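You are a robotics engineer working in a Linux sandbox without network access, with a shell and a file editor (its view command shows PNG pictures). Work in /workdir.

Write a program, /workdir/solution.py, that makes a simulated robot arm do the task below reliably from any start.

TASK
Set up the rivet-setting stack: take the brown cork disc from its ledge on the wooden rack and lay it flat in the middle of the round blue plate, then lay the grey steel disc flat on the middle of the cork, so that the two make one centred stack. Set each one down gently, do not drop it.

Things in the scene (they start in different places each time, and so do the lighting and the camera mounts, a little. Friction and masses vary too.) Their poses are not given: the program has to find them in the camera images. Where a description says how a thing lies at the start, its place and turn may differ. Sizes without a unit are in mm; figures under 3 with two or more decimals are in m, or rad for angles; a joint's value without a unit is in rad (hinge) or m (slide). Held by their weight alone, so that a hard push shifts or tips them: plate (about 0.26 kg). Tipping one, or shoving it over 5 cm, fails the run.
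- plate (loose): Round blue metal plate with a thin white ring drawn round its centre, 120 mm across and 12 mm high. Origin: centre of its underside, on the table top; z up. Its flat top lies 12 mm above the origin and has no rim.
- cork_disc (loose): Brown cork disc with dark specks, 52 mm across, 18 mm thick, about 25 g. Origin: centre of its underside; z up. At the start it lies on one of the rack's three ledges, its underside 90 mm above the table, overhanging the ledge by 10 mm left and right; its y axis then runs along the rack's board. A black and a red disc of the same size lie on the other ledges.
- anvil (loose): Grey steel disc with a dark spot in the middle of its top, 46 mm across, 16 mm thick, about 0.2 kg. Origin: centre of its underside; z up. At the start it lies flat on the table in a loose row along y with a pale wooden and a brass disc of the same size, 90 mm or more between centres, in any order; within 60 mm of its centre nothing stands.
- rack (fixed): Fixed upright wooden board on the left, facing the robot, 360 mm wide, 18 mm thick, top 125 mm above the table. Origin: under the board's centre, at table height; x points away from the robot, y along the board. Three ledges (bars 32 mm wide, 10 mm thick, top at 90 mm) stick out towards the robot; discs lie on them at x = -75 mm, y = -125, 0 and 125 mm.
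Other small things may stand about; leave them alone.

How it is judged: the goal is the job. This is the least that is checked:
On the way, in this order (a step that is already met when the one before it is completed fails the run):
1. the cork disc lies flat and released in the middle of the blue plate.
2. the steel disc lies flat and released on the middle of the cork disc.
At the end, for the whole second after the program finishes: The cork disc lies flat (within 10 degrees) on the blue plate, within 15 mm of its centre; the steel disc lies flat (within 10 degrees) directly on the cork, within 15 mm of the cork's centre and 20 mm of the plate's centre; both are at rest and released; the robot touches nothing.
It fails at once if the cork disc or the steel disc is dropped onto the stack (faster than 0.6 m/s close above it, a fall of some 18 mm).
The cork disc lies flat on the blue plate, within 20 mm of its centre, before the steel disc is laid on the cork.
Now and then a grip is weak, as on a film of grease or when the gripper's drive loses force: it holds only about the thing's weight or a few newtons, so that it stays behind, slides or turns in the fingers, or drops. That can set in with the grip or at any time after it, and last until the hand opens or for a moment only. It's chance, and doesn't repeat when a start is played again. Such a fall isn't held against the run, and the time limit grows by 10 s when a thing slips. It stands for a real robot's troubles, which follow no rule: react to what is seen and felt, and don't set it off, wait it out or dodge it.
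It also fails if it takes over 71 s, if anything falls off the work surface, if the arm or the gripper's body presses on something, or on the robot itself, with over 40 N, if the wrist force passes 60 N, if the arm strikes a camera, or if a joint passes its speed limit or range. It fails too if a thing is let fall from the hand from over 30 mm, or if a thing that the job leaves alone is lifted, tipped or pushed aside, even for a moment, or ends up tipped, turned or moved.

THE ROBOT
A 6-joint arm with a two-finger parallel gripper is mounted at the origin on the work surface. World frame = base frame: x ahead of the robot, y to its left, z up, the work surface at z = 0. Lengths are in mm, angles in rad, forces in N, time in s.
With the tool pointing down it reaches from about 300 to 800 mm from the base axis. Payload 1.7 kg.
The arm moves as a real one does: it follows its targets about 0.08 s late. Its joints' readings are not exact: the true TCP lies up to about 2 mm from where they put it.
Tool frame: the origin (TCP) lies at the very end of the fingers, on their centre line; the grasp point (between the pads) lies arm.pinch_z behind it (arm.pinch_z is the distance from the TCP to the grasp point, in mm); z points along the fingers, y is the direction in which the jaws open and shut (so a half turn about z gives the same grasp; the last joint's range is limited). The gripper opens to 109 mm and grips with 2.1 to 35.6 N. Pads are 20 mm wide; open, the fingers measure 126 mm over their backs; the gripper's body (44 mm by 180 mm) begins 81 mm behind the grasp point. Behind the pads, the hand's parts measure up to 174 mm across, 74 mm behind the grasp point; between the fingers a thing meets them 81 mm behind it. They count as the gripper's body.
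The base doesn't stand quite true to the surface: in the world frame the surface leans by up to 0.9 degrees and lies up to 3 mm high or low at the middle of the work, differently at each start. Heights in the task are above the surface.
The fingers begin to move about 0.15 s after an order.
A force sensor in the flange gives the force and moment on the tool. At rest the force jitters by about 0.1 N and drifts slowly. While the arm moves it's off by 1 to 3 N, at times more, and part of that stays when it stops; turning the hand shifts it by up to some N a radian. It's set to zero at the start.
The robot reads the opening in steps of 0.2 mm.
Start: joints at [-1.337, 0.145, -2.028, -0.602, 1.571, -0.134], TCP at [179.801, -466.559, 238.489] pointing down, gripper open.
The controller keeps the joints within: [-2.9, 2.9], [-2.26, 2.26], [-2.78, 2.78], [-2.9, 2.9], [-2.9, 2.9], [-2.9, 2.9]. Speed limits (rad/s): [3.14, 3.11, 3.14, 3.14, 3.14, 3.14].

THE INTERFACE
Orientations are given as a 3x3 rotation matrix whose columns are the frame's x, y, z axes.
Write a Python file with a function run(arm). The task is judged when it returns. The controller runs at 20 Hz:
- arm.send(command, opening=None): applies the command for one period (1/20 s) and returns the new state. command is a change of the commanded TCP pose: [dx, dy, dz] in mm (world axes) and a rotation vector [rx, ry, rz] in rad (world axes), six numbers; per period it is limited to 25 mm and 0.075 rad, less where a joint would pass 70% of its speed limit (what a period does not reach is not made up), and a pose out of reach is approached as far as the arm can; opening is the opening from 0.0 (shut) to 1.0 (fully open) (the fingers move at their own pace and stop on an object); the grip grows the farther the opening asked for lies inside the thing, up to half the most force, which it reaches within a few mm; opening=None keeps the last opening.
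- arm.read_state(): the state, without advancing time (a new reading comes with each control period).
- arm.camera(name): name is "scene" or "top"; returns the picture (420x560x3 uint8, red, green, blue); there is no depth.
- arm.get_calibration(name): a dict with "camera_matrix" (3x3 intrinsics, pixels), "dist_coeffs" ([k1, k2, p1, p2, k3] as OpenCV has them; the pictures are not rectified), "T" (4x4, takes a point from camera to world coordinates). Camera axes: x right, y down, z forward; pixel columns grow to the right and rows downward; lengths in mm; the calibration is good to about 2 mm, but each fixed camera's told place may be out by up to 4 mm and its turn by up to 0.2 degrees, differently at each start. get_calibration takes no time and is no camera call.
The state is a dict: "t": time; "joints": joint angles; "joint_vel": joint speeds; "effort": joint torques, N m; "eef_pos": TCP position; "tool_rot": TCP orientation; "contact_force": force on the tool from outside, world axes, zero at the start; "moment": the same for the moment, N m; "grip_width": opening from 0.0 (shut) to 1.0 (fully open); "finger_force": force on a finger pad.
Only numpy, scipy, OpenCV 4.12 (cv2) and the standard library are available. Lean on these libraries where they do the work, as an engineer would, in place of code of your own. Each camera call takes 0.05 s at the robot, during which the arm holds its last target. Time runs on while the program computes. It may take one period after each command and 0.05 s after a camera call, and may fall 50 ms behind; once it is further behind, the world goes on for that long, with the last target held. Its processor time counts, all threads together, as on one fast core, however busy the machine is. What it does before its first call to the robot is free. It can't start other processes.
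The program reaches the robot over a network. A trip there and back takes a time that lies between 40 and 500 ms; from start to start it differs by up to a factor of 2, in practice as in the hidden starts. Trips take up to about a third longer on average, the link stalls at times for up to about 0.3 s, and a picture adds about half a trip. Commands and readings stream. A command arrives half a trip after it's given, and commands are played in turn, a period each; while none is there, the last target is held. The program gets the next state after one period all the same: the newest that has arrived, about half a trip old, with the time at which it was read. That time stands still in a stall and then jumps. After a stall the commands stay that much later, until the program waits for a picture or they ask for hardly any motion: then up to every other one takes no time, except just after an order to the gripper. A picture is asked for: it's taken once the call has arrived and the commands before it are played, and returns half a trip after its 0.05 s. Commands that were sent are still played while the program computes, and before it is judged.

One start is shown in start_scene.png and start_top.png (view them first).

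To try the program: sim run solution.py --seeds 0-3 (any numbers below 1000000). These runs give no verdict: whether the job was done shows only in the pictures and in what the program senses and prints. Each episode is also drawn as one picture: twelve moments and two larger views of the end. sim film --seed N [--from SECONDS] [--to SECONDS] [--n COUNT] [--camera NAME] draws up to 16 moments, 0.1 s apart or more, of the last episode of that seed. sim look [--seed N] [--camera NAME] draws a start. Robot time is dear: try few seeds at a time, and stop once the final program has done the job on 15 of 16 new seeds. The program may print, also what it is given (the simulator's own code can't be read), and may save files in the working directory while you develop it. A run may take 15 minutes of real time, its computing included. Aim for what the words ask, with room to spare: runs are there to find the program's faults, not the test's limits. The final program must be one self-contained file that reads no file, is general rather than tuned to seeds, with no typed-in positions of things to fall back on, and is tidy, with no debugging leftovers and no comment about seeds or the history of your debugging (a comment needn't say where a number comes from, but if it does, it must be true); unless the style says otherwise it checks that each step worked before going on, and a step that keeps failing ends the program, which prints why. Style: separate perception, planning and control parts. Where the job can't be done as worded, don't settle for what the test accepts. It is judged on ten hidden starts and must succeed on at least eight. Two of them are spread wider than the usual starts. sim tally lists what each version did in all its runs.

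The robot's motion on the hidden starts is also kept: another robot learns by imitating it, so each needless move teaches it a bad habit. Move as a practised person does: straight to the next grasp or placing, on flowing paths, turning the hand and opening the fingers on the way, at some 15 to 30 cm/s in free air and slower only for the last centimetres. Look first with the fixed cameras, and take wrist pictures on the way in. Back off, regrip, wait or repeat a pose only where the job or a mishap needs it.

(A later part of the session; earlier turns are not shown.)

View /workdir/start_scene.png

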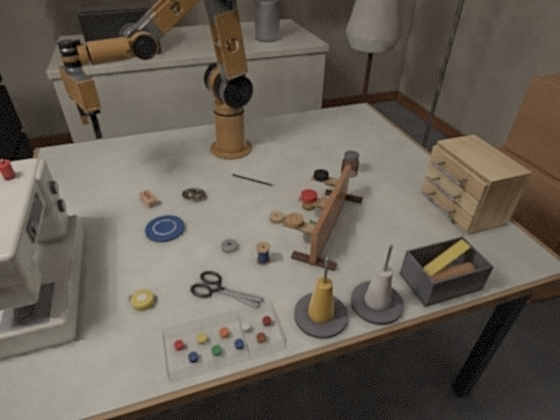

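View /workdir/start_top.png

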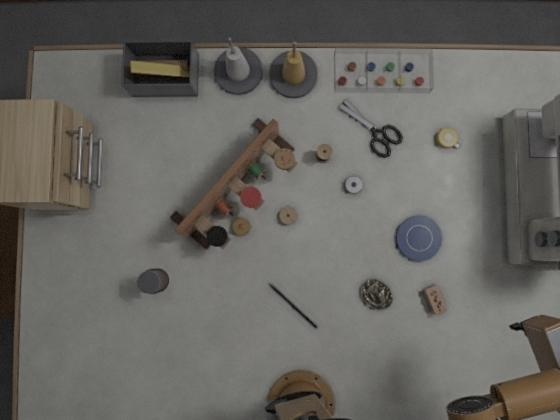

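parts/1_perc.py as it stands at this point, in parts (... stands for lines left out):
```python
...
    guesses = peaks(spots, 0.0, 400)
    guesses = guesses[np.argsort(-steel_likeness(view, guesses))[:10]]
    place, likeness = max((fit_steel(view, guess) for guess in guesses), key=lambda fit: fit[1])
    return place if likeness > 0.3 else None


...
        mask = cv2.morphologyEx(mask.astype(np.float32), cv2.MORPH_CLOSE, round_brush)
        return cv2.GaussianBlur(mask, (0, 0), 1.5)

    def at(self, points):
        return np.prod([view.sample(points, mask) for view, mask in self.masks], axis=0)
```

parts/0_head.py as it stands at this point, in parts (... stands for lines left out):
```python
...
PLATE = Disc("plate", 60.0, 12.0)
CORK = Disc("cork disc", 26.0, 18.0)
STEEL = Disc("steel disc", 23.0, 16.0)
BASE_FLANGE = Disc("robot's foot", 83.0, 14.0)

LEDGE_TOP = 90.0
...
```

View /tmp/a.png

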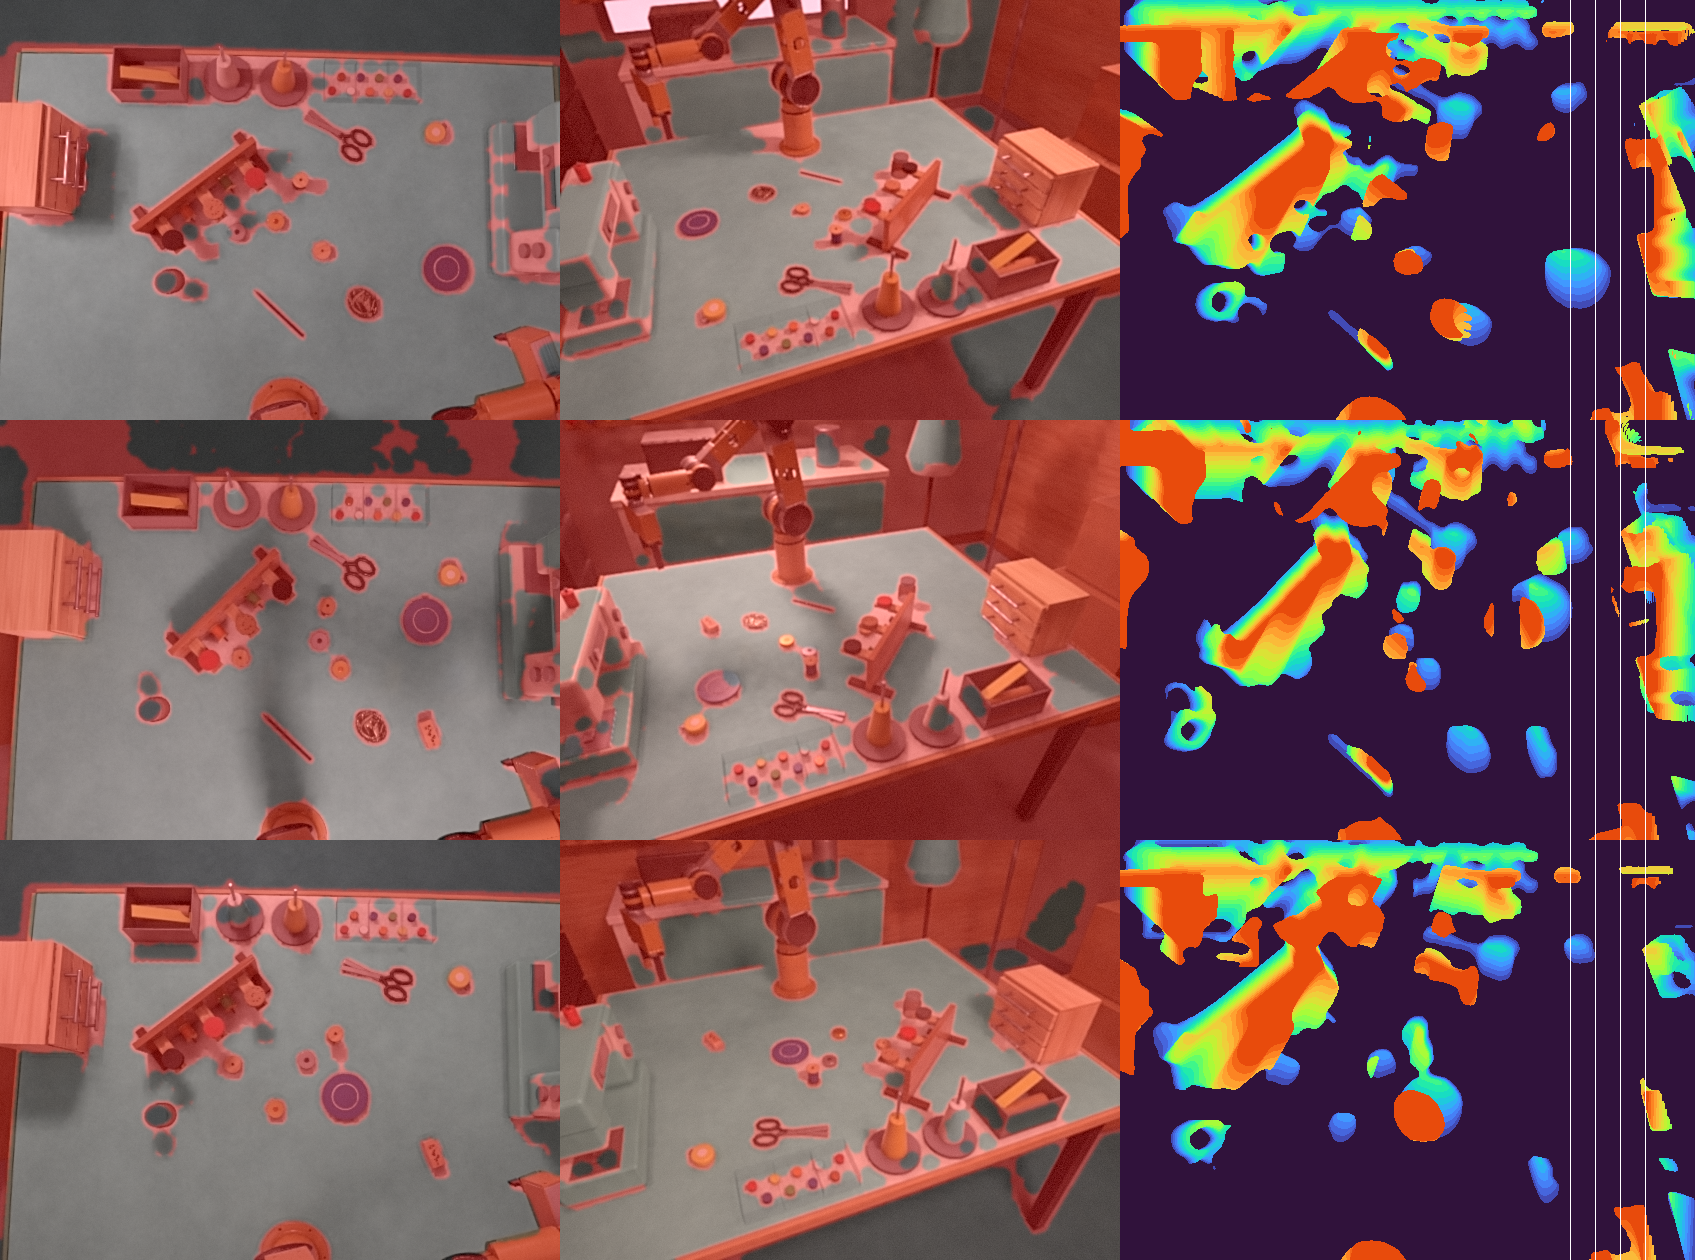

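```bash
cd /workdir; python3 - <<'E'
s=open('parts/1_perc.py').read()
s=s.replace('''    def at(self, points):
        return np.prod([view.sample(points, mask) for view, mask in self.masks], axis=0)
''','''    def at(self, points):
        """0 to 1 for each point. Things stand on the table, so half-way down must agree."""
        return np.min([view.sample(points * [1, 1, share], mask)
                       for view, mask in self.masks for share in (1.0, 0.5)], axis=0)
''')
s=s.replace("    return place if likeness > 0.3 else None","    return place if likeness > 0.47 else None")
s=s.replace('"robot\'s foot", 83.0','"robot\'s foot", 85.0')
open('parts/1_perc.py','w').write(s)
E
sed -i 's/83.0, 14.0/85.0, 14.0/' parts/0_head.py
cat > parts/2_plan.py <<'E'
# --------------------------------------------------------------------------------------
# Planning. A hand pose is [x, y, z, heading, tilt]: the jaws open across the heading,
# and a positive tilt swings the fingertips from straight down towards the heading.
# --------------------------------------------------------------------------------------

PERIOD = 0.05
FULL_OPENING = 109.0
JAW_ROOM = 13.0          # between each open finger and the disc
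TIP_ROOM = 5.0           # from the disc's underside up to the fingertips
SAFE_GAP = 14.0          # wanted between the hand and whatever it passes
TRAVEL_HEIGHT = 95.0
STRAIGHT = 25.0          # length of the straight way into and out of a grasp
SPEED, ACCELERATION = 280.0, 700.0
TURN_RADIUS = 240.0      # a turn of 1 rad counts as this much travel
TILTS = np.radians([0.0, 15.0, 30.0, 42.0, 54.0])


def orientation(poses):
    angles = np.stack([poses[..., 3], -poses[..., 4], np.full(poses.shape[:-1], np.pi)], axis=-1)
    return Rotation.from_euler("ZYX", angles)


def hand_points(opening, held=None):
    """Points on the fingers, body, wrist and held disc, in the tool frame."""
    fingers = [(x, side * (opening / 2 + y * (8.5 + 0.1 * back)), -back)
               for x, side, y, back in product((-10, 10), (-1, 1), (0, 1), np.arange(0, 85, 12))]
    body = [(x, y, -back) for x, y, back
            in product((-22, 0, 22), np.linspace(-90, 90, 13), (86, 106, 130, 160))
            if x or back == 86 or abs(y) == 90]
    wrist = [lifted(ray * 45, -back) for ray in RAYS[::4] for back in (165, 200, 240)]
    disc = [] if held is None else lifted(RAYS[::4] * held.radius, TIP_ROOM)
    return np.array([*fingers, *body, *wrist, *disc], float)


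def swept(poses, points):
    """World coordinates (poses, points, 3) of tool-frame points."""
    return points @ orientation(poses).as_matrix().transpose(0, 2, 1) + poses[:, None, :3]


class Obstacles:
    """The rack as boxes, and discs as upright cylinders."""

    BOXES = np.array(
        [[(-9, -180, 0), (9, 180, BOARD_TOP)]]
        + [[(-108, y - 16, 80), (0, y + 16, LEDGE_TOP)] for y in SLOT_YS]
        + [[(-46, y - 16, 40), (0, y + 16, 76)] for y in (-62.5, 62.5)]     # spools
        + [[(-63, y - 5, 50), (0, y + 5, 68)] for y in (-62.5, 62.5)]       # their pegs
        + [[(-67, y - 14, 0), (67, y + 14, 15)] for y in (-165, 165)])      # feet

    def __init__(self, rack, discs, clutter):
        self.rack, self.discs, self.clutter = rack, discs, clutter

    def clearance(self, points):
        """Least distance to any obstacle for each set of points; 0 when touching."""
        x, y, z = np.moveaxis(self.rack.to_local(points), -1, 0).astype(np.float32)
        squares = []
        for low, high in self.BOXES.tolist():
            squares.append(sum((axis - np.clip(axis, a, b)) ** 2
                               for axis, a, b in zip((x, y, z), low, high)).min(axis=-1))
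        for disc, place in self.discs:
            cx, cy, cz = self.rack.to_local(place).tolist()
            squares.append((np.maximum(np.hypot(x - cx, y - cy) - disc.radius, 0) ** 2
                            + (z - np.clip(z, cz, cz + disc.height)) ** 2).min(axis=-1))
        return np.sqrt(np.min(squares, axis=0))


def headings_at(place, preferred):
    """Headings within the last joint's range at a place, spaced about the preferred one."""
    headings = preferred + np.radians(np.arange(-180, 181, 12))
    return headings[np.abs(headings - np.arctan2(place[1], place[0])) < 2.2]


def tip_height(tilt):
    """Height of the TCP above the held disc's underside; a tilt lowers a fingertip's corner."""
    return TIP_ROOM + 8.0 * np.sin(tilt)


def poses_at(place, headings, tilt):
    """Hand poses whose pads close on a disc lying at the place."""
    ahead = direction(headings) * 5.0 * np.sin(tilt)
    return np.column_stack([lifted(place, tip_height(tilt)) + ahead, headings,
                            np.full(len(headings), tilt)])


def pose_costs(poses, opening, obstacles, preferred):
    """Cost and clearance of poses, taken at each pose and a little way out of it."""
    points = hand_points(opening)
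    there, backed_off = swept(poses, points), swept(poses, lifted(points, -30.0))
    clearance = np.minimum(obstacles.clearance(there), obstacles.clearance(backed_off))
    sideways = poses[:, 3] - np.arctan2(poses[:, 1], poses[:, 0])
    cost = (0.6 * np.maximum(SAFE_GAP - clearance, 0)
            + 0.25 * obstacles.clutter.at(there).sum(axis=1)
            + np.abs(poses[:, 3] - preferred)
            + poses[:, 4] * (4.0 + 3.0 * (1 - np.cos(sideways))))
    return cost, clearance


def plan_grasp(disc, place, obstacles, preferred):
    """The grasp with room round the hand that needs the least turning and tilting."""
    best = (np.inf, 0.0, None)
    for tilt in TILTS:
        poses = poses_at(place, headings_at(place, preferred), tilt)
        cost, clearance = pose_costs(poses, 2 * (disc.radius + JAW_ROOM), obstacles, preferred)
        cost[clearance < 3.0] = np.inf
        i = np.argmin(cost)
        if cost[i] < best[0]:
            best = (cost[i], clearance[i], poses[i])
        if best[1] >= SAFE_GAP:
            break
    if best[2] is None:
        raise JobError(f"there is no room for the hand at the {disc.name}")
    return best[2]


def plan_release(disc, place, obstacles, grasp):
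    """The pose that lays the held disc flat at the place: same tilt, least turning."""
    poses = poses_at(place, headings_at(place, grasp[3]), grasp[4])
    cost, _ = pose_costs(poses, 2 * (disc.radius + JAW_ROOM), obstacles, grasp[3])
    return poses[np.argmin(cost)]


def way_out(pose):
    """Unit vector from the fingertips towards the wrist."""
    return -orientation(pose).as_matrix()[:, 2]


UP = np.array([0.0, 0.0, 1.0])


def arch(start, start_way, start_height, goal, goal_way, goal_height):
    """Closely spaced poses: straight out of the start, over in one curve, straight in."""
    a, d = start[:3], goal[:3]
    b = a + start_way * max(start_height - a[2], 0.0) / start_way[2]
    c = d + goal_way * max(goal_height - d[2], 0.0) / goal_way[2]
    rise, across, fall = (np.linalg.norm(v) + 1e-6 for v in (b - a, c - b, d - c))
    bend = min(0.5, 80.0 / across)
    leave = a + (b - a) * min(0.5, STRAIGHT / rise)
    enter = d + (c - d) * min(0.5, STRAIGHT / fall)
    over_b, over_c = b + (c - b) * bend, c + (b - c) * bend
    controls = [a, (a + leave) / 2, leave, b, over_b, (over_b + over_c) / 2,
                over_c, c, enter, (enter + d) / 2, d]
    knots = [0, 0, 0, 1, 1, 2, 2, 3, 3, 4, 4, 5, 5, 5]
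    progress = np.linspace(0, 5, 301)
    points = BSpline(knots, controls, 2)(progress)
    length = np.r_[0, np.cumsum(np.linalg.norm(np.diff(points, axis=0), axis=1) + 1e-6)]
    turned = np.interp(length, np.interp([1.3, 3.7], progress, length), [0, 1])
    turned = turned * turned * (3 - 2 * turned)
    angles = start[3:] + np.outer(turned, goal[3:] - start[3:])
    return np.column_stack([points, angles])


def resample(path, spacing):
    """Poses evenly spaced along a path, and the distance to each."""
    moves = np.diff(path, axis=0) * [1, 1, 1, TURN_RADIUS, TURN_RADIUS]
    length = np.r_[0, np.cumsum(np.linalg.norm(moves, axis=1) + 1e-6)]
    even = np.linspace(0, length[-1], max(int(length[-1] / spacing), 2) + 1)
    return np.column_stack([np.interp(even, length, column) for column in path.T]), even


def plan_path(start, start_way, goal, goal_way, points, obstacles):
    """The lowest arch from start to goal that keeps its distance from the obstacles."""
    tried = []
    for extras in ((0, 0), (25, 0), (0, 25), (50, 25), (25, 50), (85, 50), (50, 85), (100, 100)):
        heights = [max(TRAVEL_HEIGHT, pose[2] + 50) + extra
                   for pose, extra in zip((start, goal), extras)]
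        if start[2] > BOARD_TOP + 50:
            heights[0] = start[2]
        path = arch(start, start_way, heights[0], goal, goal_way, heights[1])
        poses, length = resample(path, 12.0)
        clearance = obstacles.clearance(swept(poses, points))
        wanted = np.minimum(SAFE_GAP, np.minimum(clearance[0] + 0.15 * length,
                                                 clearance[-1] + 0.15 * length[::-1]))
        shortfall = np.max(wanted - clearance)
        if shortfall < 3.0:
            return path
        tried.append((shortfall, clearance[1:-1].min(), path))
    _, clearance, path = min(tried, key=lambda entry: entry[0])
    if clearance < 2.0:
        raise JobError("there is no free path for the hand")
    return path


def timed(path, end_speed=0.0):
    """One pose per period along a path: quick in the open, easing out and in."""
    poses, length = resample(path, 2.0)
    step = length[1]
    tangent = np.gradient(poses[:, :3], step, axis=0)
    curvature = np.linalg.norm(np.gradient(tangent, step, axis=0), axis=1) + 1e-9
    speed = np.minimum(SPEED, np.sqrt(1.5 * ACCELERATION / curvature))
    speed = np.minimum(speed, 30.0 + 6.0 * np.minimum(length, length[::-1]))
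    speed[0], speed[-1] = 0.0, end_speed
    gain = 2 * ACCELERATION * length
    squared = np.minimum.accumulate(speed ** 2 - gain) + gain
    squared = np.minimum.accumulate((squared + gain)[::-1])[::-1] - gain
    speed = np.sqrt(np.maximum(squared, 0))
    times = np.r_[0, np.cumsum(2 * step / (speed[1:] + speed[:-1]))]
    ticks = np.linspace(0, times[-1], int(np.ceil(times[-1] / PERIOD)) + 1)[1:]
    return np.column_stack([np.interp(ticks, times, column) for column in poses.T])


E
cat > parts/3_ctrl.py <<'E'
# --------------------------------------------------------------------------------------
# Control
# --------------------------------------------------------------------------------------

TOUCH_SPEED = 18.0
TOUCH_FORCE = 3.0
BUMP_FORCE = 12.0
SQUEEZE = 14.0           # how far inside a disc the jaws are sent


class Mishap(Exception):
    """A move did not go as planned; the job looks again and carries on."""


class Hand:
    """Streams poses to the arm and watches the grip and the wrist force."""

    def __init__(self, arm):
        self.arm = arm
        self.state = arm.read_state()
        tool_x = np.asarray(self.state["tool_rot"])[:, 0]
        self.pose = np.r_[self.state["eef_pos"], np.arctan2(tool_x[1], tool_x[0]), 0.0]
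        self.velocity = np.zeros(5)
        self.opening = FULL_OPENING
        self.held = None

    @property
    def width(self):
        return self.state["grip_width"] * FULL_OPENING

    @property
    def force(self):
        return np.asarray(self.state["contact_force"])

    def step(self, pose=None):
        pose = self.pose if pose is None else pose
        turn = (orientation(pose) * orientation(self.pose).inv()).as_rotvec()
        self.state = self.arm.send(np.r_[pose[:3] - self.pose[:3], turn],
                                   self.opening / FULL_OPENING)
        self.velocity, self.pose = pose - self.pose, pose

    def brake(self):
        for _ in range(3):
            self.step(self.pose + 0.55 * self.velocity)

    def check_grip(self):
        if self.held and self.width < 2 * self.held.radius - 5.0:
            name, self.held = self.held.name, None
            self.brake()
            raise Mishap(f"the {name} slipped out of the fingers")

    def follow(self, poses):
        calm = self.force
        for pose in poses:
            self.step(pose)
            self.check_grip()
            if np.linalg.norm(self.force - calm) > BUMP_FORCE:
                raise Mishap("the hand met something on its way")
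            calm = 0.9 * calm + 0.1 * self.force

    def touch_down(self, depth):
        """Creep down, at most by depth, until the held disc bears on something."""
        floor = self.pose[2] - depth
        forces = [self.force[2]]
        while self.force[2] - np.median(forces[-10:]) < TOUCH_FORCE:
            forces.append(self.force[2])
            if self.pose[2] < floor:
                raise Mishap("nothing was felt under the disc")
            in_step = self.state["eef_pos"][2] - self.pose[2] < 7.0
            self.step(self.pose - np.array([0, 0, TOUCH_SPEED * PERIOD * in_step, 0, 0]))
            self.check_grip()
        self.step(self.pose + np.array([0, 0, 1.5, 0, 0]))

    def start_grip(self, disc):
        self.opening = 2 * disc.radius - SQUEEZE
        self.step()
        self.step()

    def finish_grip(self, disc):
        widths = [self.width]
        for _ in range(40):
            self.step()
            widths.append(self.width)
            if self.width < 2 * disc.radius + 3.0 and np.ptp(widths[-3:]) < 0.5:
                break
        if abs(self.width - 2 * disc.radius) > 3.5:
            raise Mishap(f"the fingers closed to {self.width:.0f} mm, not on the {disc.name}")
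        self.held = disc

    def release(self, disc):
        self.held = None
        self.opening = 2 * (disc.radius + JAW_ROOM)
        for _ in range(40):
            self.step()
            if self.width > 2 * disc.radius + 6.0:
                break


E
cat > parts/4_job.py <<'E'
def run(arm):
    hand = Hand(arm)
    top, scene = (View(arm.camera(n), arm.get_calibration(n)) for n in ("top", "scene"))
    shift = camera_shift(top); top.move(shift)
    plate = find_plate(top); rack, cork = find_rack(top); steel = find_steel(top)
    clutter = Clutter([top, scene])
    slots = [rack.to_world([SLOT_X, y, LEDGE_TOP]) for y in SLOT_YS]
    obs = Obstacles(rack, [(CORK, s) for s in slots if gap(s, cork) > 50], clutter)
    print("shift", shift, "plate", plate, "cork", cork, "steel", steel, rack.to_local(steel), np.degrees(rack.yaw))
    way = UP
    for disc, place, target, pref in ((CORK, cork, lifted(plate, 12), rack.yaw), (STEEL, steel, lifted(plate, 30), None)):
        g = plan_grasp(disc, place, obs, hand.pose[3] if pref is None else pref)
        hand.opening = 2 * (disc.radius + JAW_ROOM)
        hand.follow(timed(plan_path(hand.pose, UP, g, way_out(g), hand_points(hand.opening), obs)))
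        hand.start_grip(disc)
        if disc is STEEL:
            arm.camera("top"); arm.camera("scene")
        r = plan_release(disc, target, obs, g)
        margin = 5 + 0.016 * gap(g, r)
        path = timed(plan_path(g, way_out(g), r + [0, 0, margin, 0, 0], UP, hand_points(2 * disc.radius, disc), obs), TOUCH_SPEED)
        hand.finish_grip(disc)
        print(disc.name, g, r, hand.width, hand.state["t"])
        hand.follow(path)
        hand.touch_down(2 * margin + 5)
        print("touch", hand.pose[2] - r[2], hand.state["t"])
        hand.release(disc)
    hand.follow(timed(np.array([hand.pose, hand.pose + [0, 0, 80, 0, 0]])))
    arm.camera("top"); arm.camera("scene")
E
cat > wrap.py <<'E'

_run = run
def run(arm):
    import pickle, time, traceback
    np.set_printoptions(precision=2, suppress=True, linewidth=160)
    class Rec:
        pinch_z = arm.pinch_z
        log = []; pics = []
        def read_state(s): return arm.read_state()
        def get_calibration(s, n): return arm.get_calibration(n)
        def camera(s, n):
            im = arm.camera(n); s.pics.append((n, len(s.log), im)); return im
        def send(s, c, opening=None):
            st = arm.send(c, opening); s.log.append((np.array(c), opening, st)); return st
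    r = Rec(); s0 = arm.read_state()
    try: _run(r)
    except Exception: print(traceback.format_exc())
    name = '/workdir/logs/%d.pkl' % (time.time_ns() // 1000 % 10**11)
    pickle.dump(dict(s0=s0, log=r.log, pics=r.pics, cal={n: arm.get_calibration(n) for n in ('top', 'scene')}), open(name, 'wb'))
    print(name)
E
mkdir -p logs; cat parts/*.py wrap.py > dev.py; sim run dev.py --seeds 0-1
```

```text
seed 0: ran (19.71 s, 0.08 s of it while the program computed)
  peaks (forces smoothed over 0.04 s; joint_speed as a share of its limit): {'wrist_N': 14.57, 'joint_speed': 0.34}
  printed:
    shift [-4.92 -1.68 -0.  ] plate [ 521.54 -357.64    0.  ] cork [520.67 336.88  90.  ] steel [420.88  32.38   0.  ] [-285.71 -114.43   -0.  ] 22.9892289580171
    cork disc [520.67 336.88  95.    -0.02   0.  ] [ 521.54 -357.64   17.     -0.02    0.  ] 51.65826438683582 4.9833
    touch -6.687735830077358 9.8833
    steel disc [420.88  32.38   5.    -0.23   0.  ] [ 521.54 -357.64   35.     -0.02    0.  ] 45.59101856959 13.425
    touch -4.155196107250404 16.8667
    /workdir/logs/14668237174.pkl
seed 1: ran (16.72 s, 0.08 s of it while the program computed)
  peaks (forces smoothed over 0.04 s; joint_speed as a share of its limit): {'wrist_N': 18.16, 'joint_speed': 0.23}
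  printed:
    shift [ 3.   -6.36 -0.  ] plate [ 525.64 -152.58    0.  ] cork [586.99 191.5   90.  ] steel [526.48  80.     0.  ] [-201.98 -129.54    0.  ] 59.397414373916476
    cork disc [586.99 191.5   95.     1.46   0.  ] [ 525.64 -152.58   17.      1.66    0.  ] 51.48491450634308 5.4667
    touch 0.3920980360510029 8.4667
    steel disc [526.48  80.     5.     1.66   0.  ] [ 525.64 -152.58   35.      1.66    0.  ] 45.417668689097255 11.3083
    touch -0.5786957297205433 13.8583
    /workdir/logs/14665601721.pkl
seed 0 drawn, picture: /workdir/pics/film_10_0.png
seed 1 drawn, picture: /workdir/pics/film_10_1.png
2 run
```

View /workdir/pics/film_10_0.png

```bash
cd /workdir; cat > show.py <<'E'
import pickle,sys,numpy as np
np.set_printoptions(precision=1,suppress=True,linewidth=200)
d=pickle.load(open(sys.argv[1],'rb'));p=d['s0']['eef_pos'].copy()
a,b=float(sys.argv[2]),float(sys.argv[3])
for i,(c,o,s) in enumerate(d['log']):
    p=p+c[:3]
    if a<=s['t']<=b: print(i,'%.2f'%s['t'],p,s['eef_pos']-p,'F',s['contact_force'],'M',s['moment']*100,'o %.0f w %.1f ff %.1f'%(o*109,s['grip_width']*109,s['finger_force']))
E
python3 show.py logs/14668237174.pkl 4 5.6; echo; python3 show.py logs/14668237174.pkl 8.2 10.6;echo; python3 show.py logs/14668237174.pkl 15.5 17.5
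python3 -c "
import pickle,cv2,numpy as np
R=[]
for f in ('14668237174','14665601721'):
  d=pickle.load(open('logs/%s.pkl'%f,'rb'))
  R.append(np.hstack([cv2.resize((im[110:330,230:450] if n=='top' else im[80:300,100:320])[...,::-1],None,fx=2.2,fy=2.2,interpolation=cv2.INTER_CUBIC) for n,_,im in d['pics'][2:]]))
cv2.imwrite('/tmp/a.png',np.vstack(R))"
```

View /tmp/a.png

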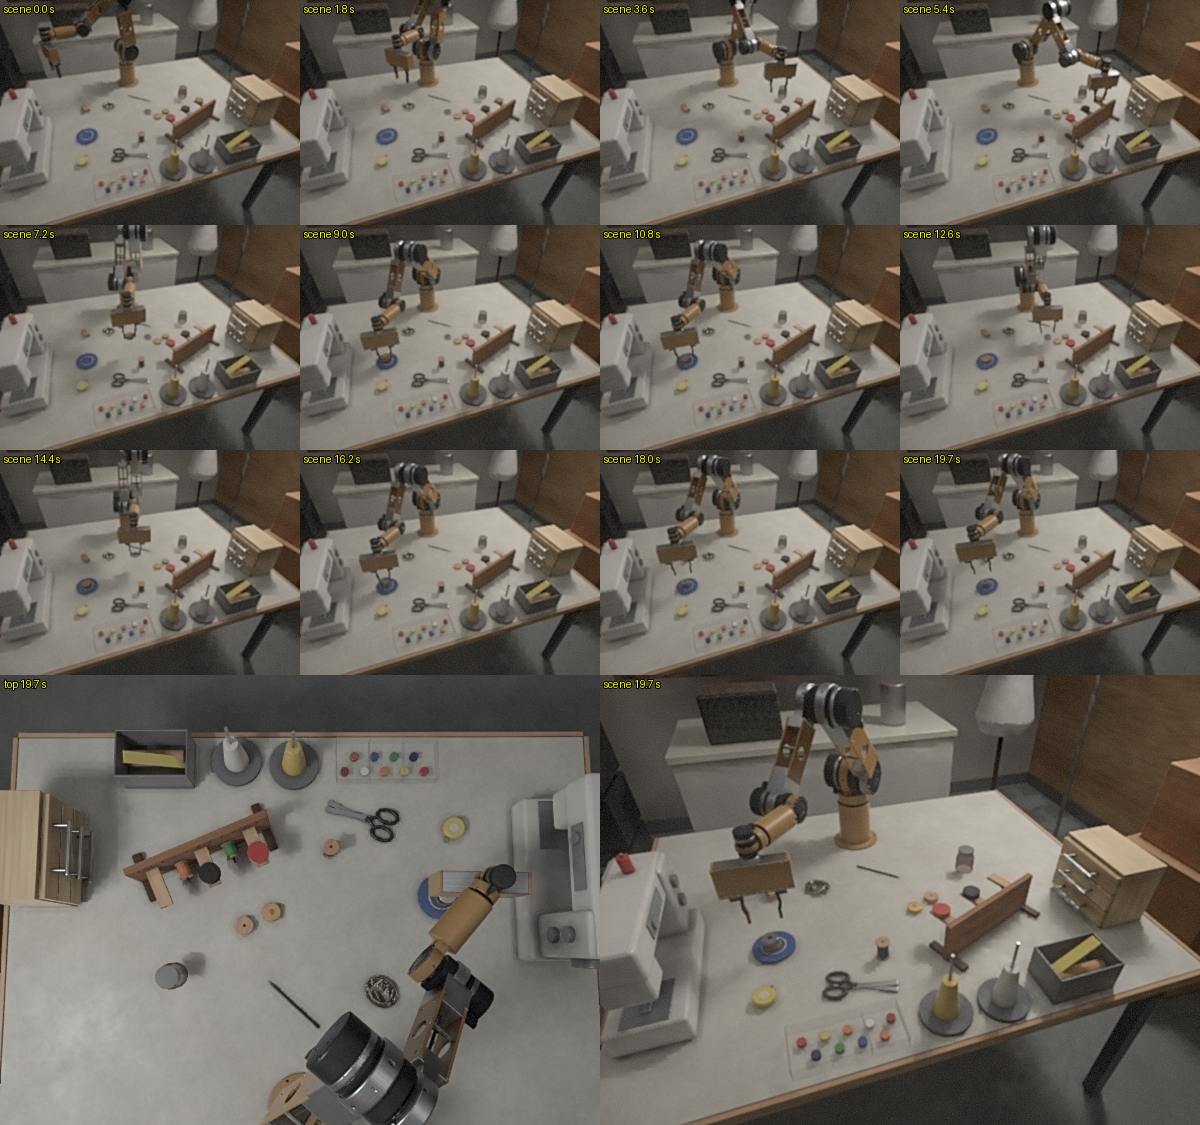

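```text
73 4.03 [519.9 335.2 127.2] [ -9.  -22.4  21.5] F [-5.4 -0.6  0.4] M [-3.1 16.   5.3] o 78 w 78.0 ff 0.0
74 4.08 [520.7 336.8 121. ] [ -5.1 -13.   22.4] F [-4.3 -2.9  0.4] M [-3.6 15.6  2.8] o 78 w 78.0 ff 0.0
75 4.13 [520.7 336.9 113.7] [-2.9 -6.2 23.9] F [-4.5 -3.9  0.4] M [-1.6 13.8  3.8] o 78 w 78.0 ff 0.0
76 4.17 [520.7 336.9 107.6] [-2.4 -2.8 23.9] F [-4.9 -2.5  0. ] M [-2.  15.3  3.4] o 78 w 78.0 ff 0.0
77 4.23 [520.7 336.9 103.1] [-1.8 -0.5 20.5] F [-5.6 -3.2 -0. ] M [-7.3 22.7  3.8] o 78 w 78.0 ff 0.0
78 4.28 [520.7 336.9  99.7] [-0.4  0.5 18.3] F [-4.9 -1.8 -0.1] M [-5.2 15.5  3.9] o 78 w 78.0 ff 0.0
79 4.33 [520.7 336.9  97.2] [ 0.4  0.9 16.6] F [-6.  -1.8 -0.1] M [-6.3 18.   5.2] o 78 w 78.0 ff 0.0
80 4.38 [520.7 336.9  96. ] [ 0.4  0.9 11.9] F [-6.3 -1.5 -0.4] M [-7.6 19.3  4.4] o 78 w 78.0 ff 0.0
81 4.43 [520.7 336.9  95. ] [0.1 0.7 8.7] F [-5.5 -1.5 -0.1] M [-6.  15.1  4.6] o 78 w 78.0 ff 0.0
82 4.47 [520.7 336.9  95. ] [-0.1  0.6  6. ] F [-4.7 -1.1 -0.7] M [-7.  16.9  4.4] o 38 w 78.0 ff 0.0
83 4.53 [520.7 336.9  95. ] [-0.2  0.6  3.6] F [-5.  -1.6 -0.4] M [-8.2 17.7  3.6] o 38 w 78.0 ff 0.0
84 4.58 [520.7 336.9  95. ] [-0.2  0.6  2.5] F [-4.8 -1.9 -0.2] M [-8.5 16.4  4.1] o 38 w 78.0 ff 0.0
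85 4.62 [520.7 336.9  95. ] [-0.2  0.6  2.2] F [-5.5 -2.2 -0.1] M [-6.3 18.2  3.9] o 38 w 78.0 ff 0.0
86 4.67 [520.7 336.9  95. ] [-0.1  0.6  2.2] F [-5.5 -1.8 -0.2] M [-6.6 17.5  5.5] o 38 w 77.5 ff 0.0
87 4.72 [520.7 336.9  95. ] [-0.1  0.7  2.2] F [-5.1 -1.8  0.1] M [-6.5 19.1  5.2] o 38 w 72.6 ff 0.0
88 4.78 [520.7 336.9  95. ] [-0.1  0.7  2.3] F [-5.5 -2.1  0.2] M [-5.9 18.   4.4] o 38 w 65.9 ff 0.0
89 4.83 [520.7 336.9  95. ] [-0.   0.7  2.2] F [-5.5 -1.8  0.3] M [-5.  19.4  3.8] o 38 w 57.2 ff 0.0
90 4.88 [520.7 336.9  95. ] [-0.   0.7  2.1] F [-5.6 -2.1  1.4] M [-8.2 21.7  5.2] o 38 w 51.7 ff 17.8
91 4.93 [520.7 336.9  95. ] [0.1 0.7 2.1] F [-5.8 -1.9  3.2] M [-15.4  32.2   3.8] o 38 w 51.7 ff 17.8
92 4.98 [520.7 336.9  95. ] [0.2 0.7 2.1] F [-5.9 -1.3  3.5] M [-0.8 30.8  5.1] o 38 w 51.7 ff 17.8
93 5.03 [520.7 336.9  96. ] [0.3 0.6 1. ] F [-6.  -1.4  4.2] M [ 0.7 32.8  4. ] o 38 w 51.7 ff 17.8
94 5.08 [520.7 336.9  97.2] [ 0.5  0.5 -0.1] F [-6.  -1.4  5. ] M [ 1.7 33.3  4.2] o 38 w 51.7 ff 17.8
95 5.13 [520.7 336.9  99.7] [ 0.5  0.3 -2.6] F [-6.3 -1.3  4.7] M [ 4.3 29.5  4.9] o 38 w 51.7 ff 17.8
96 5.17 [520.7 336.9 103. ] [ 0.6  0.3 -5.9] F [-6.3 -1.5  4.9] M [ 4.5 29.4  4.6] o 38 w 51.7 ff 17.8
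97 5.23 [520.7 336.9 107.5] [  0.6   0.1 -10.4] F [-4.6 -1.8  3. ] M [0.7 7.4 4.5] o 38 w 51.7 ff 17.8
98 5.28 [520.7 336.9 113.5] [ -0.5  -0.7 -16.3] F [-4.4 -2.2 -0.6] M [-4.5 14.2  4.9] o 38 w 51.7 ff 17.8
99 5.33 [520.7 336.8 120.6] [ -2.   -1.5 -22.2] F [-5.2 -1.8 -1.6] M [-7.7 19.2  4.6] o 38 w 51.7 ff 17.8
100 5.38 [520.7 335.3 126.4] [ -3.   -0.5 -24.4] F [-5.1 -1.4 -1.4] M [-6.  16.9  2.7] o 38 w 51.7 ff 17.8
101 5.42 [520.7 331.2 131.2] [ -3.    3.6 -24. ] F [-5.5 -2.1 -1.9] M [-9.8 16.9  3.1] o 38 w 51.7 ff 17.8
102 5.47 [520.7 324.2 135. ] [ -2.4  10.7 -20. ] F [-5.3 -1.8 -0.5] M [-5.  15.4  4.4] o 38 w 51.7 ff 17.8
103 5.53 [520.7 314.9 137.8] [ -1.6  19.2 -15. ] F [-5.2 -1.8  0.9] M [-1.1 15.9  4.1] o 38 w 51.7 ff 17.8
104 5.58 [520.7 303.7 139.5] [ 0.  27.2 -8.2] F [-6.  -1.   0.6] M [ 1.  18.3  5.5] o 38 w 51.7 ff 17.8

157 8.23 [ 521.5 -357.6   43.5] [-2.5 -0.  23.5] F [-5.2 -2.8  1.1] M [-14.3  18.6   4.6] o 38 w 51.7 ff 17.8
158 8.28 [ 521.5 -357.6   39.6] [-2.7 -0.8 18.9] F [-4.5 -2.  -0.7] M [-9.  17.3  5.9] o 38 w 51.7 ff 17.8
159 8.33 [ 521.5 -357.6   36.7] [-2.9 -0.6 14.1] F [-4.8 -4.   0.2] M [-8.7 17.3  6.3] o 38 w 51.7 ff 17.8
160 8.38 [ 521.5 -357.6   34.6] [-2.9 -0.6 11.1] F [-5.7 -2.9 -1.1] M [-6.9 19.3  4.3] o 38 w 51.7 ff 17.8
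161 8.43 [ 521.5 -357.6   33.1] [-2.8 -0.7  7.4] F [-5.7 -2.8 -0.3] M [-7.9 16.8  3.8] o 38 w 51.7 ff 17.8
162 8.47 [ 521.5 -357.6   33.1] [-2.7 -0.8  4.7] F [-5.4 -2.2 -0.2] M [-6.6 15.8  3.9] o 38 w 51.7 ff 17.8
163 8.53 [ 521.5 -357.6   32.2] [-2.3 -1.1  3.3] F [-5.  -1.1 -0.7] M [-5.7 15.   2.8] o 38 w 51.7 ff 17.8
164 8.57 [ 521.5 -357.6   31.3] [-2.  -1.4  3.2] F [-5.1 -2.1 -0.8] M [-6.8 16.9  4.2] o 38 w 51.7 ff 17.8
165 8.63 [ 521.5 -357.6   30.4] [-1.6 -1.7  3.7] F [-5.3 -2.6 -1. ] M [-8.5 19.7  5. ] o 38 w 51.7 ff 17.8
166 8.68 [ 521.5 -357.6   29.5] [-1.  -1.8  4.6] F [-5.4 -2.1 -0.5] M [-6.7 19.7  3. ] o 38 w 51.7 ff 17.8
167 8.73 [ 521.5 -357.6   28.6] [-0.5 -1.8  5. ] F [-4.4 -1.8  0.3] M [-8.2 16.6  4.6] o 38 w 51.7 ff 17.8
168 8.78 [ 521.5 -357.6   27.7] [-0.2 -1.5  5. ] F [-4.3 -1.8 -0.1] M [-7.4 16.9  3.5] o 38 w 51.7 ff 17.8
169 8.83 [ 521.5 -357.6   26.8] [-0.1 -1.2  4.6] F [-5.4 -1.8 -0.4] M [-6.2 18.5  4. ] o 38 w 51.7 ff 17.8
170 8.88 [ 521.5 -357.6   25.9] [-0.1 -0.9  4.2] F [-5.3 -1.8 -0.6] M [-6.2 18.2  4.6] o 38 w 51.7 ff 17.8
171 8.93 [ 521.5 -357.6   25. ] [-0.1 -0.7  3.9] F [-6.2 -2.1 -0.1] M [-6.5 18.2  4.5] o 38 w 51.7 ff 17.8
172 8.98 [ 521.5 -357.6   24.1] [-0.1 -0.6  3.7] F [-5.5 -2.6  0.6] M [-7.6 16.4  4.2] o 38 w 51.7 ff 17.8
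173 9.03 [ 521.5 -357.6   23.2] [-0.  -0.5  3.7] F [-5.5 -2.5  0.1] M [-9.1 17.5  5.2] o 38 w 51.7 ff 17.8
174 9.08 [ 521.5 -357.6   22.3] [ 0.  -0.5  3.5] F [-6.1 -2.5  0.2] M [-7.8 19.   3.8] o 38 w 51.7 ff 17.8
175 9.13 [ 521.5 -357.6   21.4] [ 0.  -0.5  3.5] F [-5.2 -2.   0.2] M [-6.4 18.5  3.3] o 38 w 51.7 ff 17.8
176 9.18 [ 521.5 -357.6   20.5] [ 0.1 -0.5  3.7] F [-5.1 -1.9  0.3] M [-6.6 17.6  4.1] o 38 w 51.7 ff 17.8
177 9.22 [ 521.5 -357.6   19.6] [ 0.1 -0.5  3.6] F [-5.6 -2.4 -0.2] M [-6.4 18.5  4.2] o 38 w 51.7 ff 17.8
178 9.28 [ 521.5 -357.6   18.7] [ 0.1 -0.5  3.5] F [-4.9 -2.   0.4] M [-5.5 17.4  4.6] o 38 w 51.7 ff 17.8
179 9.33 [ 521.5 -357.6   17.8] [ 0.1 -0.4  3.5] F [-4.7 -1.7 -0.2] M [-5.  15.3  4.1] o 38 w 51.7 ff 17.8
180 9.38 [ 521.5 -357.6   16.9] [ 0.1 -0.4  3.5] F [-4.7 -1.6 -0.4] M [-6.9 15.7  3.7] o 38 w 51.7 ff 17.8
181 9.43 [ 521.5 -357.6   16. ] [ 0.1 -0.4  3.5] F [-5.3 -2.   0. ] M [-7.4 19.9  4.3] o 38 w 51.7 ff 17.8
182 9.45 [ 521.5 -357.6   15.1] [ 0.1 -0.4  4.1] F [-5.2 -1.9 -0.1] M [-8.2 17.8  4.3] o 38 w 51.7 ff 17.8
183 9.53 [ 521.5 -357.6   14.2] [ 0.1 -0.4  3.6] F [-4.7 -2.  -0.5] M [-6.1 16.9  4.2] o 38 w 51.7 ff 17.8
184 9.58 [ 521.5 -357.6   13.3] [ 0.  -0.4  3.5] F [-5.2 -2.1 -0.1] M [-6.6 18.9  3.6] o 38 w 51.7 ff 17.8
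185 9.62 [ 521.5 -357.6   12.4] [-0.  -0.3  3.9] F [-4.7 -1.9  0.3] M [-7.1 18.5  4.8] o 38 w 51.7 ff 17.8
186 9.68 [ 521.5 -357.6   11.5] [ 0.1 -0.4  4.4] F [-5.3 -2.9  0.4] M [-8.6 17.2  3.7] o 38 w 51.7 ff 17.8
187 9.73 [ 521.5 -357.6   10.6] [ 0.2 -0.5  4.6] F [-5.  -2.2 -0.2] M [-7.5 16.3  4.7] o 38 w 51.7 ff 17.8
188 9.78 [ 521.5 -357.6    9.7] [ 0.2 -0.6  4.8] F [-5.2 -2.4  0.1] M [-8.1 17.8  4.5] o 38 w 51.7 ff 17.8
189 9.83 [ 521.5 -357.6    8.8] [ 0.2 -0.5  4.5] F [-5.2 -2.   3.1] M [ 1.  16.9  3.2] o 38 w 51.7 ff 17.8
190 9.88 [ 521.5 -357.6   10.3] [ 0.9 -1.1  3. ] F [-6.2 -1.6  6.6] M [25.  35.2  4.8] o 38 w 51.7 ff 17.8
191 9.93 [ 521.5 -357.6   10.3] [ 1.4 -1.5  3. ] F [-5.9 -0.8  9.8] M [38.4 40.6  4.5] o 78 w 51.7 ff 17.8
192 9.98 [ 521.5 -357.6   10.3] [ 2. -2.  3.] F [-7.  -0.5 12.2] M [47.7 46.8  5.7] o 78 w 51.7 ff 17.8
193 10.03 [ 521.5 -357.6   10.3] [ 2.3 -2.3  3. ] F [-6.8 -0.3 11. ] M [49.  47.7  5.6] o 78 w 51.7 ff 17.8
194 10.07 [ 521.5 -357.6   10.3] [ 2.3 -2.3  3. ] F [-7.5 -0.4 11.8] M [52.4 51.   6.5] o 78 w 51.7 ff 17.8
195 10.13 [ 521.5 -357.6   10.3] [ 2.3 -2.3  3. ] F [-6.9 -0.6 11.4] M [52.1 50.7  7.4] o 78 w 51.7 ff 17.8
196 10.18 [ 521.5 -357.6   10.3] [ 2.2 -2.2  2.8] F [-5.1 -2.3  0.6] M [-12.4  14.6   2.7] o 78 w 52.4 ff 0.0
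197 10.22 [ 521.5 -357.6   10.3] [ 2.2 -2.2  2.8] F [-5.2 -2.4  1. ] M [-12.   15.2   3.6] o 78 w 57.0 ff 0.0
198 10.28 [ 521.5 -357.6   10.3] [ 2.1 -2.2  2.7] F [-5.2 -2.8  0.3] M [-9.  16.8  3.4] o 78 w 63.8 ff 0.0
199 10.33 [ 521.5 -357.6   11.3] [ 2.1 -2.2  1.6] F [-4.8 -2.1 -0.3] M [-6.3 16.8  3.9] o 72 w 72.3 ff 0.0
200 10.38 [ 521.5 -357.6   12.5] [ 2.  -2.1  0.4] F [-5.4 -2.  -0.2] M [-7.1 18.2  4. ] o 72 w 76.1 ff 0.0
201 10.43 [ 521.5 -357.6   14.9] [ 1.9 -2.  -2.2] F [-4.9 -2.9  1.4] M [-15.5  17.6   3.6] o 72 w 77.3 ff 0.8
202 10.47 [ 521.5 -357.6   18.2] [ 1.8 -2.  -5.5] F [-4.6 -3.3  3.8] M [-15.   11.9   3.9] o 72 w 77.7 ff 1.8
203 10.53 [ 521.5 -357.6   22.6] [  1.8  -1.9 -10. ] F [-4.4 -3.8  7.6] M [-9.9  4.3  0.6] o 72 w 77.8 ff 3.9
204 10.58 [ 521.5 -357.6   28.5] [  1.3  -1.3 -15.9] F [-4.  -1.   1.7] M [19.1  3.8  1.1] o 72 w 76.8 ff 0.8

296 15.53 [ 521.4 -357.    75.8] [-3.3 15.1 17.1] F [-5.1 -2.8 -2.7] M [-17.8  14.2   4.7] o 32 w 45.6 ff 17.8
297 15.57 [ 521.5 -357.6   69.3] [-1.8  8.8 20.4] F [-4.  -3.2 -2. ] M [-15.2  14.6   3.6] o 32 w 45.6 ff 17.8
298 15.62 [ 521.5 -357.6   62.3] [-0.6  2.3 21.2] F [-2.7 -2.7 -1.6] M [-20.7  11.2   4.4] o 32 w 45.6 ff 17.8
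299 15.68 [ 521.5 -357.6   56.9] [-1.   0.3 19.4] F [-3.7 -2.7 -2.6] M [-12.2  18.5   5.4] o 32 w 45.6 ff 17.8
300 15.72 [ 521.5 -357.6   53. ] [-1.1 -0.1 16.4] F [-4.3 -2.  -2.5] M [-6.4 21.1  3.5] o 32 w 45.6 ff 17.8
301 15.78 [ 521.5 -357.6   50. ] [-0.9 -0.4 13.1] F [-4.9 -1.4 -3. ] M [-7.6 18.3  4.3] o 32 w 45.6 ff 17.8
302 15.82 [ 521.5 -357.6   47.9] [-0.6 -0.6  9.7] F [-5.1 -1.9 -2.7] M [-9.3 19.1  5.9] o 32 w 45.6 ff 17.8
303 15.88 [ 521.5 -357.6   46.4] [-0.6 -0.6  6.9] F [-4.7 -1.7 -2.9] M [-5.7 18.   4.8] o 32 w 45.6 ff 17.8
304 15.92 [ 521.5 -357.6   45.5] [-0.5 -0.7  5.2] F [-4.5 -1.4 -3.5] M [-5.2 16.8  2.8] o 32 w 45.6 ff 17.8
305 15.97 [ 521.5 -357.6   44.6] [-0.3 -0.8  4.1] F [-4.8 -1.4 -3. ] M [-5.5 16.6  2.5] o 32 w 45.6 ff 17.8
306 16.02 [ 521.5 -357.6   43.7] [-0.1 -1.   3.7] F [-4.8 -2.5 -2.2] M [-6.2 15.9  4.5] o 32 w 45.6 ff 17.8
307 16.07 [ 521.5 -357.6   42.8] [ 0.  -1.1  4.1] F [-4.8 -2.2 -2.5] M [-5.  17.2  4.7] o 32 w 45.6 ff 17.8
308 16.12 [ 521.5 -357.6   41.9] [ 0.2 -1.3  4.6] F [-5.  -1.7 -2.2] M [-6.  17.7  4.9] o 32 w 45.6 ff 17.8
309 16.18 [ 521.5 -357.6   41. ] [ 0.3 -1.4  4.7] F [-5.2 -1.9 -2.1] M [-5.8 17.6  3.6] o 32 w 45.6 ff 17.8
310 16.23 [ 521.5 -357.6   40.1] [ 0.3 -1.4  4.7] F [-4.8 -1.9 -2.2] M [-4.7 16.3  5. ] o 32 w 45.6 ff 17.8
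311 16.27 [ 521.5 -357.6   39.2] [ 0.3 -1.3  4.5] F [-4.9 -2.1 -2.1] M [-5.2 18.4  4. ] o 32 w 45.6 ff 17.8
312 16.32 [ 521.5 -357.6   38.3] [ 0.2 -1.3  4.3] F [-5.5 -2.  -1.9] M [-5.4 21.   4.4] o 32 w 45.6 ff 17.8
313 16.38 [ 521.5 -357.6   37.4] [ 0.1 -1.2  4. ] F [-5.7 -2.5 -2.5] M [-4.3 18.   4.4] o 32 w 45.6 ff 17.8
314 16.40 [ 521.5 -357.6   36.5] [ 0.1 -1.2  4.4] F [-5.9 -2.5 -2.4] M [-7.  18.   4.3] o 32 w 45.6 ff 17.8
315 16.40 [ 521.5 -357.6   35.6] [ 0.1 -1.2  5.3] F [-5.9 -2.5 -2.4] M [-7.  18.   4.3] o 32 w 45.6 ff 17.8
316 16.52 [ 521.5 -357.6   34.7] [ 0.  -1.1  3.8] F [-5.  -1.5 -2.1] M [-7.5 17.1  3.3] o 32 w 45.6 ff 17.8
317 16.57 [ 521.5 -357.6   33.8] [-0.1 -1.   3.6] F [-5.1 -1.9 -2.6] M [-6.  17.6  5.1] o 32 w 45.6 ff 17.8
318 16.62 [ 521.5 -357.6   32.9] [-0.1 -1.   3.8] F [-5.3 -1.6 -2.5] M [-6.2 18.   3.8] o 32 w 45.6 ff 17.8
319 16.68 [ 521.5 -357.6   32. ] [-0.1 -1.   4. ] F [-5.2 -1.6 -2. ] M [-6.3 16.8  4.4] o 32 w 45.6 ff 17.8
320 16.73 [ 521.5 -357.6   31.1] [-0.1 -1.   4. ] F [-5.1 -1.3 -2.8] M [-6.4 17.1  4.4] o 32 w 45.6 ff 17.8
321 16.77 [ 521.5 -357.6   30.2] [-0.1 -1.   4. ] F [-5.2 -1.9 -2.4] M [-6.5 17.6  2.4] o 32 w 45.6 ff 17.8
322 16.82 [ 521.5 -357.6   29.3] [ 0.3 -1.3  4.6] F [-5.7 -0.6  7. ] M [29.5 36.5  3.2] o 32 w 45.6 ff 17.8
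323 16.87 [ 521.5 -357.6   30.8] [ 0.7 -1.6  3.1] F [-6.  -0.8  9.5] M [36.2 39.9  3.1] o 32 w 45.6 ff 17.8
324 16.92 [ 521.5 -357.6   30.8] [ 1.1 -1.9  3.1] F [-6.5 -0.7 12.7] M [48.9 45.4  5.3] o 72 w 45.6 ff 17.8
325 16.98 [ 521.5 -357.6   30.8] [ 1.4 -2.2  3. ] F [-7.3 -1.3 15.3] M [40.6 52.6  4.8] o 72 w 45.6 ff 17.8
326 17.02 [ 521.5 -357.6   30.8] [ 1.5 -2.2  3.1] F [-7.2 -1.9 14.4] M [23.5 58.1  4.2] o 72 w 45.6 ff 17.8
327 17.07 [ 521.5 -357.6   30.8] [ 1.5 -2.2  3.1] F [-7.6 -1.7 14.2] M [22.4 58.5  3.9] o 72 w 45.6 ff 17.8
328 17.12 [ 521.5 -357.6   30.8] [ 1.4 -2.2  3. ] F [-4.6 -3.9  8.3] M [-23.    7.2   2.9] o 72 w 45.8 ff 7.2
329 17.18 [ 521.5 -357.6   30.8] [ 1.3 -2.   2.6] F [-5.  -2.1  1. ] M [-10.6  16.2   3.1] o 72 w 49.9 ff 0.0
330 17.23 [ 521.5 -357.6   30.8] [ 1.2 -1.9  2.4] F [-5.3 -2.3 -0.6] M [-7.9 19.9  4.3] o 72 w 56.5 ff 0.0
331 17.27 [ 521.5 -357.6   31.9] [ 1.1 -1.8  1.3] F [-4.8 -2.  -0.6] M [-7.4 15.7  4.5] o 72 w 64.0 ff 0.0
332 17.32 [ 521.5 -357.6   33. ] [ 1.  -1.5 -0.1] F [-5.5 -2.1 -0.8] M [-8.4 17.6  5.1] o 72 w 69.2 ff 0.0
333 17.37 [ 521.5 -357.6   35.4] [ 0.8 -1.2 -2.8] F [-5.  -2.5 -0.2] M [-8.9 15.7  3.5] o 72 w 70.9 ff 0.0
334 17.43 [ 521.5 -357.6   38.7] [ 0.4 -0.7 -6.6] F [-5.4 -2.3 -0.4] M [-9.4 15.9  4.3] o 72 w 71.6 ff 0.0
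335 17.47 [ 521.5 -357.6   43.1] [ -0.1  -0.3 -11.6] F [-4.9 -3.  -0.5] M [-10.3  17.8   3.5] o 72 w 71.9 ff 0.0
```

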